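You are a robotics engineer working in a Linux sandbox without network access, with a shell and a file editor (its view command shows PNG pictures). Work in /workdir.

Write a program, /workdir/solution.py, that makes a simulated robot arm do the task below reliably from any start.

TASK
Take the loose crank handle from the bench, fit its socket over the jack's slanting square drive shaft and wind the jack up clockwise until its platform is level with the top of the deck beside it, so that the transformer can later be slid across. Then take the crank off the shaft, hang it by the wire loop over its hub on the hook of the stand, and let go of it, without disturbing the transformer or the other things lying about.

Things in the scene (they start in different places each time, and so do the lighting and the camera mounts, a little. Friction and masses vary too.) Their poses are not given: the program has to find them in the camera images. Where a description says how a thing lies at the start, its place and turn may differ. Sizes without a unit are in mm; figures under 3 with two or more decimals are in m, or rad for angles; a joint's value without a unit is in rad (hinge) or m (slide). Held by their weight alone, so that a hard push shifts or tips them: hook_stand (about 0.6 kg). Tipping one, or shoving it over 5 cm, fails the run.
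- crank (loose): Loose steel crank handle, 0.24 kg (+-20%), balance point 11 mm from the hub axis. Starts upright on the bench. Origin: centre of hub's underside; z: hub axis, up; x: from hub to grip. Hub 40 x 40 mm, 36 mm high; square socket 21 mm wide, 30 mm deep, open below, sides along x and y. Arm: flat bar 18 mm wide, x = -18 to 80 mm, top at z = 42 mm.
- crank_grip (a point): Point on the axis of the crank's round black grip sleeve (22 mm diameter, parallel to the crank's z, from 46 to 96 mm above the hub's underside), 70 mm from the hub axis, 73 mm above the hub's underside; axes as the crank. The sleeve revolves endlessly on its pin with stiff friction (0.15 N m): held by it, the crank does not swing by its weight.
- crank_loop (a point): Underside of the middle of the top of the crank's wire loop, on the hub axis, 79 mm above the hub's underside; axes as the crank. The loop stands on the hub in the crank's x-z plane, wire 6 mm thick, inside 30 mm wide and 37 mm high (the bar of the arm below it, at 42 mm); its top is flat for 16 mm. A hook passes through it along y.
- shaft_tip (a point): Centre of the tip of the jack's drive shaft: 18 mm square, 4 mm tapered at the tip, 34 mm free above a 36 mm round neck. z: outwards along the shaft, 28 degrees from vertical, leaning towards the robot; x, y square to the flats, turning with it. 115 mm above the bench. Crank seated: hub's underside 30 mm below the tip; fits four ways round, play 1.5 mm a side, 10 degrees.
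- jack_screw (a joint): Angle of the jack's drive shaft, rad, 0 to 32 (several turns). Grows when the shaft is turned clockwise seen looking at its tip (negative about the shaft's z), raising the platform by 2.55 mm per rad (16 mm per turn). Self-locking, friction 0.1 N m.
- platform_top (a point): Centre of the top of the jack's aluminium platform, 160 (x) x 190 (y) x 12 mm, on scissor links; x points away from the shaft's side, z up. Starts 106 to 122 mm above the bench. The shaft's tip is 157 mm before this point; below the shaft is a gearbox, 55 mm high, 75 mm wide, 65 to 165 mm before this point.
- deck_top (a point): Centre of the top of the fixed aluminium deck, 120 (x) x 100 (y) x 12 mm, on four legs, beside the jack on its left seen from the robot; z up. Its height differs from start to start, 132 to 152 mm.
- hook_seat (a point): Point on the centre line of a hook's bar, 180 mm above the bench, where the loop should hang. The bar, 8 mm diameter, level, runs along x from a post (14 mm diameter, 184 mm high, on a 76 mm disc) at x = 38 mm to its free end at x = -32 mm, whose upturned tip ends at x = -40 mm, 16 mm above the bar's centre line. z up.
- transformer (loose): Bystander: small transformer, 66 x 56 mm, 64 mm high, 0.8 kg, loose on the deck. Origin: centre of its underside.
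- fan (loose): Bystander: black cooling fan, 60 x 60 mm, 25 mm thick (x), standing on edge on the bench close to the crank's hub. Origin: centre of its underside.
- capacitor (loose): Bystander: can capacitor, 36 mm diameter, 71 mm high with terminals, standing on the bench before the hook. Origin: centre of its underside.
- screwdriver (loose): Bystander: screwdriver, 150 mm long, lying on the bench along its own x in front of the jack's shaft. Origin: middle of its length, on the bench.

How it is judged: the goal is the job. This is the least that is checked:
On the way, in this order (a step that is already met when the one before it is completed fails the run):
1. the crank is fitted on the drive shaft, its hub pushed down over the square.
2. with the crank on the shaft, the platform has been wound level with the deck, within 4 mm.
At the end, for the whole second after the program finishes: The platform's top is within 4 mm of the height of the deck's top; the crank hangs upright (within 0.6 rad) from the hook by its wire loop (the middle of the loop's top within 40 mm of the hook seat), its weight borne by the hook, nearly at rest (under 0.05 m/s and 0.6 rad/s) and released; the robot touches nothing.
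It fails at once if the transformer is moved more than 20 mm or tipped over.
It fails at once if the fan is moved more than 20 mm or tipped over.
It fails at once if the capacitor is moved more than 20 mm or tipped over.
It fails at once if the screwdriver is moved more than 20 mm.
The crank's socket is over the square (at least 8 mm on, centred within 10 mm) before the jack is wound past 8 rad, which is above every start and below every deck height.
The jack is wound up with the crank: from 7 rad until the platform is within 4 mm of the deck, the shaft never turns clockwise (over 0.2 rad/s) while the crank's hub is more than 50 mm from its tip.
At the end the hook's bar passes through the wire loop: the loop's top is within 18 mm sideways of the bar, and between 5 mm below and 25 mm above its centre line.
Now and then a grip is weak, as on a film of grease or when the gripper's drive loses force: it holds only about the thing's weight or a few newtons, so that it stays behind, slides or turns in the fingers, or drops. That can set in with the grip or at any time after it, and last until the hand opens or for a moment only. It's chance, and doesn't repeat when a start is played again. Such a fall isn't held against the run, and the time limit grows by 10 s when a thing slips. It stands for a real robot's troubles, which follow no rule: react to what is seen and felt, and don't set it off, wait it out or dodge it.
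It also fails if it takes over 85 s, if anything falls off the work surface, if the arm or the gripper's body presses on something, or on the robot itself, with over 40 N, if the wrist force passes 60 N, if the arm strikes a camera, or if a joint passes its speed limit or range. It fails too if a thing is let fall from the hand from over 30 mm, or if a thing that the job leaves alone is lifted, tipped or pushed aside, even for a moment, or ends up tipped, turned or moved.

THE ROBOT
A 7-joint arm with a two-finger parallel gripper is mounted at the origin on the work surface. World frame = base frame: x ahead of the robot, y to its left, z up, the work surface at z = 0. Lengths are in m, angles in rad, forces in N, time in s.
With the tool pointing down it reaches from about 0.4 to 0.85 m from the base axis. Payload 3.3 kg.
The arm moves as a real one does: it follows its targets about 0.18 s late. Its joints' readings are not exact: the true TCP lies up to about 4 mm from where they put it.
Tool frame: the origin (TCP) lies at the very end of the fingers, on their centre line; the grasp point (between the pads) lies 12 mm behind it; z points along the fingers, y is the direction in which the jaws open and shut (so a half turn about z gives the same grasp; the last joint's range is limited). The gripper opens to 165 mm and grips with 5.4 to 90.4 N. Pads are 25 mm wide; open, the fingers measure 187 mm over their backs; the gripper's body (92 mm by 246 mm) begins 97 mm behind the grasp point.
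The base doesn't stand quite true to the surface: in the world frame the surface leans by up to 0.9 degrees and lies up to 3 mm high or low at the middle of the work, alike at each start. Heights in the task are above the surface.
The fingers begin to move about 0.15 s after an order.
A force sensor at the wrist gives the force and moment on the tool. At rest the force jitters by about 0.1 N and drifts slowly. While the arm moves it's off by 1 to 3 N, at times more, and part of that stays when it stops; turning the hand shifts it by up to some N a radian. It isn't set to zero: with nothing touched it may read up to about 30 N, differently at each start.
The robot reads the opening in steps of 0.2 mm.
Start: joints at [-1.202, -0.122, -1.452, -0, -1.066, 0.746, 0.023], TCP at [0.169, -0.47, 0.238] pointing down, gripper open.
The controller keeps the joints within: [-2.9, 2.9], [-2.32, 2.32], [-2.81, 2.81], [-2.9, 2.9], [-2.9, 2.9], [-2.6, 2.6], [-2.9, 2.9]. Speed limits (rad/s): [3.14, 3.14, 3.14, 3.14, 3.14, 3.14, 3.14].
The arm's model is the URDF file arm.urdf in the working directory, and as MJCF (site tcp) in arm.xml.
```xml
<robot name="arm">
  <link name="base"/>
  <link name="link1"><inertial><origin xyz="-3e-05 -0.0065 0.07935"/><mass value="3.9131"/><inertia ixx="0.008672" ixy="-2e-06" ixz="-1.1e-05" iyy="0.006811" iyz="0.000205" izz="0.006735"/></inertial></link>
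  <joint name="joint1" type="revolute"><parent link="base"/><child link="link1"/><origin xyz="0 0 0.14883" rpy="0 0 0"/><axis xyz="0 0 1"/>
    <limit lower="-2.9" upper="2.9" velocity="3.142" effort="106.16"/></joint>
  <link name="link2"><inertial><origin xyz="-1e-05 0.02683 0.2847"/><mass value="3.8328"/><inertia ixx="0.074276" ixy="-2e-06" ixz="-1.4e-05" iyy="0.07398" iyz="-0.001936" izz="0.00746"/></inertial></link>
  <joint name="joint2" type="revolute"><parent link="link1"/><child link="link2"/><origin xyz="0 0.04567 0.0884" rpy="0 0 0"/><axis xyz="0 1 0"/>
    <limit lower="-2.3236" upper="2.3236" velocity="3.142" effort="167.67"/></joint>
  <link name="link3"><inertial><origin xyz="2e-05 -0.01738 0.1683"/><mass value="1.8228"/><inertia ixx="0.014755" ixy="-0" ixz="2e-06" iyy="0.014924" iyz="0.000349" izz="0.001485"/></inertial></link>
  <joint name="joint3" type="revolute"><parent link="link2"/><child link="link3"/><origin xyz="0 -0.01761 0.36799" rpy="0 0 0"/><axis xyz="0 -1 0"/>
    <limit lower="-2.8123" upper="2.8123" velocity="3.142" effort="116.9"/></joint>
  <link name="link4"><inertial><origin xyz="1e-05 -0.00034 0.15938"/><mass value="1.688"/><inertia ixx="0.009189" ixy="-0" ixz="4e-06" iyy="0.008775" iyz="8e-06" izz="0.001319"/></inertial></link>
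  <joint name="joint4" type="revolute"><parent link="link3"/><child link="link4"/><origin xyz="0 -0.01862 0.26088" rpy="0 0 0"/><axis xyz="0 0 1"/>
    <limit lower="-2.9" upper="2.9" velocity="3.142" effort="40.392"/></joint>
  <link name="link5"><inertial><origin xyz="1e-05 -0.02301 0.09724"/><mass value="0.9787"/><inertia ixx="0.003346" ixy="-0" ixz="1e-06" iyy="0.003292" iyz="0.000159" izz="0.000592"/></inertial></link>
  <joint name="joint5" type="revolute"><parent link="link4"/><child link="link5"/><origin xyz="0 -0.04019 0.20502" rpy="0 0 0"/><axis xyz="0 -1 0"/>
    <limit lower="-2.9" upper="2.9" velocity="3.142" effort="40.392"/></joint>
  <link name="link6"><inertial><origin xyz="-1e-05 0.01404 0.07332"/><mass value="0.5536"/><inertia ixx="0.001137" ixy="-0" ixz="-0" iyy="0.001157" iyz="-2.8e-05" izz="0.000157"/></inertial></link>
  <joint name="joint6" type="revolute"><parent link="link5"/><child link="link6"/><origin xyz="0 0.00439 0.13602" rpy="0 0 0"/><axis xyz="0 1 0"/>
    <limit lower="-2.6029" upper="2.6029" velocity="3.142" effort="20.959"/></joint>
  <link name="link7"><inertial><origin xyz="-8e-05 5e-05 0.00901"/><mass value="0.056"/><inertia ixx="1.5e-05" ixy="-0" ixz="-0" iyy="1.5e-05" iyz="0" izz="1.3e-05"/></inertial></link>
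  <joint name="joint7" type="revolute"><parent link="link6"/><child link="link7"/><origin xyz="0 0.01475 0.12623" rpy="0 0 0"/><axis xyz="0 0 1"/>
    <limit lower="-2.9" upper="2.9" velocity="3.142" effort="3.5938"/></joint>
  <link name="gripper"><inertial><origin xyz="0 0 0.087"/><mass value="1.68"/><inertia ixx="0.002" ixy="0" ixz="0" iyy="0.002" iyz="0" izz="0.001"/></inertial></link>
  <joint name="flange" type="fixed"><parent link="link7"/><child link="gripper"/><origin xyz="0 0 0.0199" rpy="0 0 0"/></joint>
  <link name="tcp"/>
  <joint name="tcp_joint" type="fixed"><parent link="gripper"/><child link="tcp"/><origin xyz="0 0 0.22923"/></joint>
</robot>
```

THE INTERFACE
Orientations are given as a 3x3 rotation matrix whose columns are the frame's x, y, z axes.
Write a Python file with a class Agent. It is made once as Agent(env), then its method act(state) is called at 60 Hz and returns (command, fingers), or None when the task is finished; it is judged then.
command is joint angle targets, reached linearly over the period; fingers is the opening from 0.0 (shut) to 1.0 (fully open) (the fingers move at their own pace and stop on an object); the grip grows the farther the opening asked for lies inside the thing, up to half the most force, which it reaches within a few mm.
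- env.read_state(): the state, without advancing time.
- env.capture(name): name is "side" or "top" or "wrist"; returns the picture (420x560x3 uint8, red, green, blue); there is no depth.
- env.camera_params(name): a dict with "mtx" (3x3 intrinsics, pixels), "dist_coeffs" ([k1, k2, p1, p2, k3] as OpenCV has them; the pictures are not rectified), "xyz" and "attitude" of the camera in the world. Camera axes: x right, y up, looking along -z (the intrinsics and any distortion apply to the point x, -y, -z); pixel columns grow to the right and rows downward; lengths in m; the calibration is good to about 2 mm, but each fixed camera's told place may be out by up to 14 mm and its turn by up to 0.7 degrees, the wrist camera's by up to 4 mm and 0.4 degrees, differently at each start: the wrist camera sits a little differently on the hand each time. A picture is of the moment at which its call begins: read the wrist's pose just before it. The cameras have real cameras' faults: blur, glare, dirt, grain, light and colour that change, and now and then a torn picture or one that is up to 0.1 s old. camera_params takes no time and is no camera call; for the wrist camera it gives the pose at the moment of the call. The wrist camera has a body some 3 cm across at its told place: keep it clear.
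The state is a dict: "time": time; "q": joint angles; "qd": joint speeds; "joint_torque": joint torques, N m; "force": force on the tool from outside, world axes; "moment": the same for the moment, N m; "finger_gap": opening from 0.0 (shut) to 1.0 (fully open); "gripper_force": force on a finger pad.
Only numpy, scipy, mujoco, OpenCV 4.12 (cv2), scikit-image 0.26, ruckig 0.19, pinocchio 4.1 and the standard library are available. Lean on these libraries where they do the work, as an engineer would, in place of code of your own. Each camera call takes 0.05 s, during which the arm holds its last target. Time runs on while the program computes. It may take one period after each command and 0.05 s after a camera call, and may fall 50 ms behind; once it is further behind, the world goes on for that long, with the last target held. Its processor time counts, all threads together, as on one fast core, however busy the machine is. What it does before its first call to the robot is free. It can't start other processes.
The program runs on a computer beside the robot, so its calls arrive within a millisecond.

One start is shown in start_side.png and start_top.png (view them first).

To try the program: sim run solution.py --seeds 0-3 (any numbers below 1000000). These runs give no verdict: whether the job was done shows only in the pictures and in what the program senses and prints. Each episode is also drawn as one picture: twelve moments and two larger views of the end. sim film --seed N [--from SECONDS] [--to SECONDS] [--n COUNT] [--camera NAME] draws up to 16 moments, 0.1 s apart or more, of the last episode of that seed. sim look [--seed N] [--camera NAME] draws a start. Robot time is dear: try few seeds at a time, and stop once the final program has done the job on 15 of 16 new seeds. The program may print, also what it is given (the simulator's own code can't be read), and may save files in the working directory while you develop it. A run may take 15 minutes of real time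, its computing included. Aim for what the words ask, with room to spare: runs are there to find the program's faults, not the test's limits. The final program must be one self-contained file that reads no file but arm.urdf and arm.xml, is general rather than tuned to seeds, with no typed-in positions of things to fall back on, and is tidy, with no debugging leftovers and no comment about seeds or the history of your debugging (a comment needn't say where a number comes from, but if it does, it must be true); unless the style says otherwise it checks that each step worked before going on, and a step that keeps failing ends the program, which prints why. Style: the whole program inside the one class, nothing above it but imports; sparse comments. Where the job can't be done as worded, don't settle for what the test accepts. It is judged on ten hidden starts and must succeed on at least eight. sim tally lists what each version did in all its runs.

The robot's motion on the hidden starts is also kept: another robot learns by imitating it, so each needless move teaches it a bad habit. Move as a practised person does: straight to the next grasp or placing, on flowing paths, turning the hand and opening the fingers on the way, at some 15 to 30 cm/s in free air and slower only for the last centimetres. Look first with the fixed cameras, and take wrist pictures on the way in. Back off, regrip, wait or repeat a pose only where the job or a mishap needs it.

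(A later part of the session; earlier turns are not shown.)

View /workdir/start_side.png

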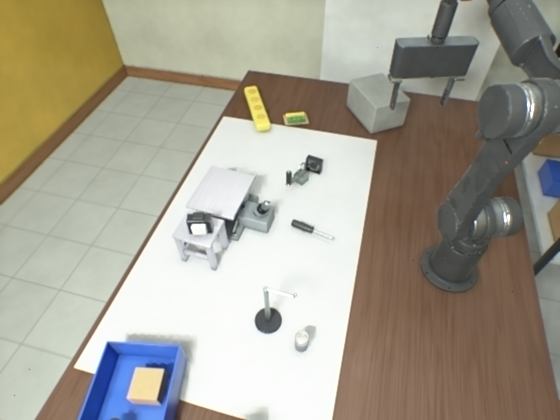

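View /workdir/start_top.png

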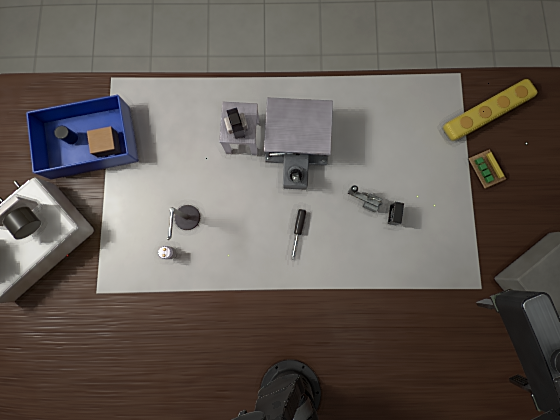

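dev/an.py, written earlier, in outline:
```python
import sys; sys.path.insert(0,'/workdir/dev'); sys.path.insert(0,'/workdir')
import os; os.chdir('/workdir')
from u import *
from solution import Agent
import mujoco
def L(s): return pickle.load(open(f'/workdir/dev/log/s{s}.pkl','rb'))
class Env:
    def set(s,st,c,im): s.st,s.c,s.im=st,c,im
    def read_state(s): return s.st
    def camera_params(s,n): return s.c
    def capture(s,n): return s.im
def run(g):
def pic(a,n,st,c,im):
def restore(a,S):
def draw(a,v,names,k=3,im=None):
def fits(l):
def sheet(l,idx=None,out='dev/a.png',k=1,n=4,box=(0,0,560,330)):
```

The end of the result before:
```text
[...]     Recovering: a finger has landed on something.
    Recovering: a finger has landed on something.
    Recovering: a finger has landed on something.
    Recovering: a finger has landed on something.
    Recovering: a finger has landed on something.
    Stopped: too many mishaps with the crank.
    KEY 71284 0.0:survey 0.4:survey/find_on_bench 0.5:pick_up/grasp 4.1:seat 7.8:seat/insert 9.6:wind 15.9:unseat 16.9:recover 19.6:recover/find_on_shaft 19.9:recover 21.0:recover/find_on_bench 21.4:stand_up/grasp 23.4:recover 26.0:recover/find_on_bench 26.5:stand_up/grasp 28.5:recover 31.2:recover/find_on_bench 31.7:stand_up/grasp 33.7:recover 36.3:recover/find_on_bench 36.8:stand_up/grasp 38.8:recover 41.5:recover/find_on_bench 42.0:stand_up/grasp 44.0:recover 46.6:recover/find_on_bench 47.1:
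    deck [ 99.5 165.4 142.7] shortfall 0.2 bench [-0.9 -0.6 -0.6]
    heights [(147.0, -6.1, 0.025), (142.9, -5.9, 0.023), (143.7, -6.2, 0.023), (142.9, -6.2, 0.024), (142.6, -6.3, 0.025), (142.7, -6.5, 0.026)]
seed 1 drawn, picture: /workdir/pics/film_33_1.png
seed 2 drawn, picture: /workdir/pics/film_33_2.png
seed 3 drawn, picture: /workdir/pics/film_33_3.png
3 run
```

```bash
cd /workdir && python - <<E
import sys; sys.path.insert(0,'dev')
from an import *
l=L(3); fits(l); sheet(l,list(range(14,30))); ticks(l,14.5,17.6,4); ticks(l,22.5,23.6,6)
E
```

View /workdir/dev/a.png

View /workdir/pics/film_33_3.png

```text
0.08 survey #0 hand 0.56 [ 186.2 -546.4  444.1] yaw -160.2 
1.38 pick_up/grasp #3 crank 0.87 [ 554.8 -244.3   72.5] yaw 38.2 
1.80 pick_up/grasp #4 crank 0.80 [ 555.6 -245.4   71.8] yaw 37.1 
2.22 pick_up/grasp #5 crank 0.72 [ 556.  -245.7   70.2] yaw 37.0 
2.90 pick_up/grasp #6 crank 0.72 [ 556.1 -246.3   70.2] yaw 37.0 
4.57 seat #7 held 0.81 [  0.   -0.4 -18. ] tilt [-0.2 -0.4] b 74.4
5.55 seat #8 held 0.68 [ -0.2  -0.3 -18.7] tilt [-0.3 -0.7] b 74.6
5.58 seat #8 jack 0.56 [576.8   7.2 114.3] yaw 1.9 spin 0.0 votes 0.00
5.97 seat #9 held 0.74 [ -0.3  -0.  -19.2] tilt [-0.3 -0.8] b 74.7
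6.00 seat #9 jack 0.60 [577.4   7.8 113.4] yaw 68.5 spin 64.0 votes 0.11
6.73 seat #10 held 0.66 [ -0.5   0.3 -19.8] tilt [-0.1 -0.8] b 74.7
6.77 seat #10 jack 0.71 [578.5   7.4 113.5] yaw 66.7 spin 62.0 votes 0.65
7.62 seat #11 held 0.61 [ -0.6   0.4 -20.1] tilt [ 0.  -0.7] b 74.7
7.65 seat #11 jack 0.71 [578.5   7.  113.8] yaw 64.9 spin 60.0 votes 0.91
10.43 wind #12 jack 0.58 [578.6   6.8 113.5] yaw 28.0 spin 23.3 votes 0.91
10.88 wind #13 jack 0.86 [578.5   6.8 113.9] yaw -29.1 spin -28.1 votes 0.91
12.67 wind #14 jack 0.61 [579.4   6.  114.3] yaw 88.3 spin 85.9 votes 0.91
13.12 wind #15 jack 0.69 [578.9   4.3 114.7] yaw 40.9 spin 35.5 votes 0.91
13.57 wind #16 jack 0.81 [580.1   5.1 114.4] yaw -16.1 spin -16.1 votes 0.91
15.02 wind #17 jack 0.63 [581.1   4.9 114.4] yaw 146.7 spin 147.9 votes 0.91
16.92 unseat #18 held 0.00 [ -0.7   0.4 -20. ] tilt [ 0.1 -0.7] b -157.8
16.92 unseat #18 held 0.00 [-0.7  0.7 10. ] tilt [42.6 -0.7] b -148.7
16.92 unseat #19 held 0.00 [ -0.7   0.4 -20. ] tilt [ 0.1 -0.7] b -157.8
16.92 unseat #19 held 0.00 [-0.7  0.8 13. ] tilt [42.6 -0.7] b -148.7
16.92 unseat #20 held 0.00 [ -0.7   0.4 -20. ] tilt [ 0.1 -0.7] b -157.8
16.92 unseat #20 held 0.00 [-0.7  0.8 13. ] tilt [42.6 -0.7] b -148.7
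19.72 recover/find_on_shaft #21 jack 0.71 [579.1   8.  112.8] yaw 59.9 spin 54.6 votes 0.91
19.75 recover/find_on_shaft #21 crank 0.26 [572.6  75.5 159.2] yaw 78.7 
19.83 recover/find_on_shaft #22 jack 0.70 [579.    7.7 112.7] yaw 59.9 spin 54.6 votes 0.91
19.87 recover/find_on_shaft #22 crank 0.32 [572.5  75.2 159.1] yaw 78.7 
21.42 recover/find_on_bench #23 crank 0.77 [572.2 120.7  85.8] yaw -85.1 
21.50 stand_up/grasp #24 crank 0.83 [572.  120.7  85.3] yaw -76.3 
21.92 stand_up/grasp #25 crank 0.79 [572.  120.6  85.3] yaw -79.2 
22.33 stand_up/grasp #26 crank 0.68 [572.1 120.6  86.5] yaw -79.9 
23.13 stand_up/grasp #27 crank 0.74 [574.7 118.3  91.4] yaw -86.0 
26.49 recover/find_on_bench #28 crank 0.79 [572.2 120.6  86.5] yaw -93.6 
26.57 stand_up/grasp #29 crank 0.79 [572.9 120.7  84.6] yaw -90.5 
26.99 stand_up/grasp #30 crank 0.79 [572.8 120.5  84.3] yaw -90.7 
27.41 stand_up/grasp #31 crank 0.61 [572.8 120.   85.1] yaw -88.5 
28.16 stand_up/grasp #32 crank 0.71 [574.6 118.2  90. ] yaw -98.7 
31.71 recover/find_on_bench #33 crank 0.79 [572.7 120.4  86. ] yaw -81.1 
31.79 stand_up/grasp #34 crank 0.77 [573.1 120.6  84.5] yaw -88.5 
32.21 stand_up/grasp #35 crank 0.82 [573.1 120.5  84.2] yaw -88.9 
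32.62 stand_up/grasp #36 crank 0.67 [573.2 120.   85.1] yaw -83.5 
33.38 stand_up/grasp #37 crank 0.69 [574.9 118.2  89.9] yaw -94.5 
36.83 recover/find_on_bench #38 crank 0.76 [572.6 120.3  87.7] yaw -91.5 
36.92 stand_up/grasp #39 crank 0.77 [573.4 120.5  85.5] yaw -89.7 
37.33 stand_up/grasp #40 crank 0.79 [573.3 120.4  85. ] yaw -89.1 
37.75 stand_up/grasp #41 crank 0.62 [573.3 119.9  86.1] yaw -87.1 
38.50 stand_up/grasp #42 crank 0.71 [574.8 118.3  90.4] yaw -96.3 
41.97 recover/find_on_bench #43 crank 0.74 [572.8 120.4  86.8] yaw -122.0 
42.00 recover/find_on_bench #43 crank 0.41 [506.6 -20.8  38.6] yaw 11.0 
42.08 stand_up/grasp #44 crank 0.81 [573.7 120.4  84.6] yaw -101.0 
42.50 stand_up/grasp #45 crank 0.77 [573.6 120.3  84.2] yaw -97.6 
42.92 stand_up/grasp #46 crank 0.58 [573.5 119.8  85.1] yaw -97.0 
43.65 stand_up/grasp #47 crank 0.68 [574.8 118.2  89.7] yaw -103.0 
47.10 recover/find_on_bench #48 crank 0.72 [573.  120.2  87.4] yaw -86.1 
47.13 recover/find_on_bench #48 crank 0.44 [507.  -21.   38.4] yaw 11.4 
14.50 wind [543.1 -57.6 124.3] F [ 8.3 -0.1 -3.4] M [-0.47 -0.18 -0.4 ] gap 21.1 grip 45
14.57 wind [534.1 -52.  119.5] F [ 7.8 -2.  -3.2] M [-0.53 -0.07 -0.44] gap 21.1 grip 45
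14.63 wind [526.  -44.7 115.2] F [ 7.1 -3.7 -2.9] M [-0.85  0.21 -0.63] gap 21.1 grip 45
14.70 wind [518.9 -35.4 111.2] F [ 4.2 -4.3 -2.2] M [-1.01  0.59 -0.71] gap 21.1 grip 45
14.77 wind [513.3 -24.9 108. ] F [ 1.9 -3.7 -1.1] M [-1.09  0.9  -0.73] gap 21.1 grip 45
14.83 wind [509.4 -13.5 105.8] F [-0.2 -5.5 -0.3] M [-1.09  1.17 -0.71] gap 21.1 grip 45
14.90 wind [507.4  -1.7 104.7] F [-2.  -5.3  0.1] M [-1.02  1.43 -0.67] gap 21.1 grip 45
15.02 wind [508.1  18.8 104.5] F [-0.5 -4.   1.1] M [-0.9   0.59 -0.61] gap 21.1 grip 45
15.08 wind [510.   27.5 105.6] F [ 0.6 -5.2  1.6] M [-1.08  0.59 -0.71] gap 21.1 grip 45
15.15 wind [512.8  35.5 107.1] F [ 0.8 -4.1  2.6] M [-1.07  0.85 -0.69] gap 21.1 grip 45
15.22 wind [516.9  43.8 109.2] F [-1.9 -4.   2.6] M [-1.    1.15 -0.65] gap 21.1 grip 45
15.28 wind [522.7  52.5 112.3] F [-3.2 -3.5  2.1] M [-0.78  1.33 -0.49] gap 21.1 grip 45
15.35 wind [528.7  59.1 115.5] F [-4.1 -1.6  2.2] M [-0.54  1.7  -0.39] gap 21.1 grip 45
15.42 wind [535.2  64.6 119. ] F [-4.8  0.3  2.8] M [-0.28  1.91 -0.26] gap 21.1 grip 45
15.48 wind [542.4  69.2 122.9] F [-4.6 -0.6  3.2] M [-0.36  1.81 -0.29] gap 21.1 grip 45
15.55 wind [549.5  72.5 126.7] F [-3.3 -0.8  2.3] M [-0.28  1.83 -0.25] gap 21.1 grip 45
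15.62 wind [556.   74.4 130.3] F [-4.7  1.9  2.6] M [0.22 1.97 0.04] gap 21.1 grip 45
15.68 wind [562.1  75.4 133.6] F [-3.8  2.3  3.1] M [0.32 1.94 0.07] gap 21.1 grip 45
15.75 wind [567.4  75.8 136.5] F [-4.2  1.8  3.1] M [0.39 1.91 0.12] gap 21.1 grip 45
15.82 wind [571.8  75.7 139. ] F [-4.6  2.3  2.5] M [0.46 1.88 0.16] gap 21.1 grip 45
15.88 unseat [575.4  75.3 141. ] F [-4.2  2.3  2.6] M [0.53 1.84 0.17] gap 21.1 grip 45
15.95 unseat [578.3  74.8 142.7] F [-3.8  2.3  2.5] M [0.47 1.81 0.16] gap 21.1 grip 45
16.02 unseat [580.4  74.2 144.2] F [-2.9  1.1  1.2] M [0.37 1.75 0.1 ] gap 21.1 grip 45
16.08 unseat [581.1  73.9 144.8] F [-2.9  1.   0.1] M [0.26 1.74 0.04] gap 21.1 grip 45
16.15 unseat [581.   73.8 145.1] F [-2.1  0.2 -1.8] M [-0.09  1.83 -0.13] gap 21.1 grip 45
16.22 unseat [580.6  73.4 145.5] F [-0.4 -0.  -2.1] M [0.09 1.44 0.02] gap 21.1 grip 45
16.28 unseat [580.   73.2 145.7] F [ 1.1 -0.3 -2.1] M [-0.01  1.03  0.06] gap 21.1 grip 45
16.35 unseat [579.3  72.9 146. ] F [ 2.2 -0.3 -2.8] M [0.01 0.77 0.14] gap 21.1 grip 45
16.42 unseat [578.7  72.6 146.7] F [ 3.  -2.4 -4.9] M [-0.5   0.78 -0.12] gap 21.1 grip 45
16.48 unseat [577.7  72.1 147.5] F [ 6.1 -4.8 -8.5] M [-0.84  0.69 -0.3 ] gap 21.1 grip 45
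16.55 unseat [575.8  72.5 149.5] F [ 2.6 -1.7 -3.4] M [-0.04  0.87  0.03] gap 21.1 grip 45
16.62 unseat [573.4  72.6 152.4] F [ 3.2 -1.6 -2.5] M [-0.46  0.35 -0.04] gap 21.1 grip 45
16.68 unseat [570.6  72.7 156.8] F [ 4.1 -2.9 -2.5] M [-0.53  0.3  -0.08] gap 21.1 grip 45
16.75 unseat [567.2  72.8 162.2] F [ 4.5 -3.6 -2.9] M [-0.64  0.31 -0.14] gap 21.1 grip 45
16.82 unseat [563.8  73.1 168.5] F [ 3.4 -2.1 -1.5] M [-0.13  0.69  0.  ] gap 21.1 grip 45
16.88 unseat [559.5  74.8 174.5] F [ 0.2  0.9 -1.1] M [0.09 1.06 0.02] gap 21.1 grip 45
17.10 recover [552.7  76.3 189.5] F [0.2 0.8 0.7] M [0.08 0.97 0.03] gap 21.1 grip 45
17.17 recover [551.5  76.  190.5] F [ 0.7  0.7 -0.5] M [0.11 0.98 0.03] gap 21.1 grip 45
17.23 recover [550.2  75.5 191.7] F [ 0.3  0.1 -0.1] M [-0.07  0.87  0.03] gap 21.9 grip 0
17.30 recover [550.3  75.  194.6] F [ 2.4 -0.4  1.6] M [0.16 1.28 0.15] gap 33.5 grip 3
17.37 recover [549.7  74.6 196. ] F [ 0.2 -0.3  2. ] M [-0.05  0.77  0.04] gap 43.0 grip 0
17.43 recover [549.5  74.4 196.8] F [0.  0.  2.3] M [-0.04  0.69  0.01] gap 45.3 grip 0
17.50 recover [549.3  74.3 197. ] F [0.2 0.2 2.3] M [-0.03  0.68  0.04] gap 45.9 grip 0
17.57 recover [549.   74.2 196.8] F [0.1 0.3 2.2] M [-0.04  0.71  0.03] gap 45.9 grip 0
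22.50 up/grasp [539.2  81.8 233.9] F [-1.7  0.   5.3] M [ 0.44 -0.21  0.01] gap 46.1 grip 0
22.60 up/grasp [548.9  95.2 217.6] F [ 0.4 -0.6  4.9] M [ 0.55 -0.26  0.03] gap 46.1 grip 0
22.70 up/grasp [558.7 111.  199.8] F [ 0.3 -0.4  4.9] M [ 0.66 -0.31  0.03] gap 46.1 grip 0
22.80 up/grasp [568.5 127.2 182. ] F [ 0.5 -0.1  2.6] M [ 0.77 -0.32  0.02] gap 46.1 grip 0
22.90 up/grasp [577.8 143.7 164.9] F [-0.4  2.7  1.8] M [ 1.04 -0.38  0.02] gap 46.1 grip 0
23.00 up/grasp [584.  154.4 150.8] F [1.5 1.1 1.8] M [ 1.04 -0.44  0.04] gap 46.1 grip 0
23.15 up/grasp [588.1 161.6 135.1] F [ 0.2 -0.4 -0.2] M [ 1.11 -0.43  0.07] gap 46.1 grip 0
23.25 up/grasp [588.  160.8 130.2] F [0.1 0.1 0.1] M [ 1.15 -0.54  0.11] gap 46.1 grip 0
23.35 up/grasp [585.6 156.  125.5] F [-0.1 -1.   1.5] M [ 1.07 -0.42  0.02] gap 46.1 grip 0
23.45 recover [584.2 148.1 118.2] F [-1.6  4.8  8.8] M [ 0.2  -1.65  1.34] gap 46.1 grip 0
23.55 recover [585.3 143.6 117.8] F [-1.6  4.5 17.3] M [-0.18 -1.27  0.45] gap 46.1 grip 0
```

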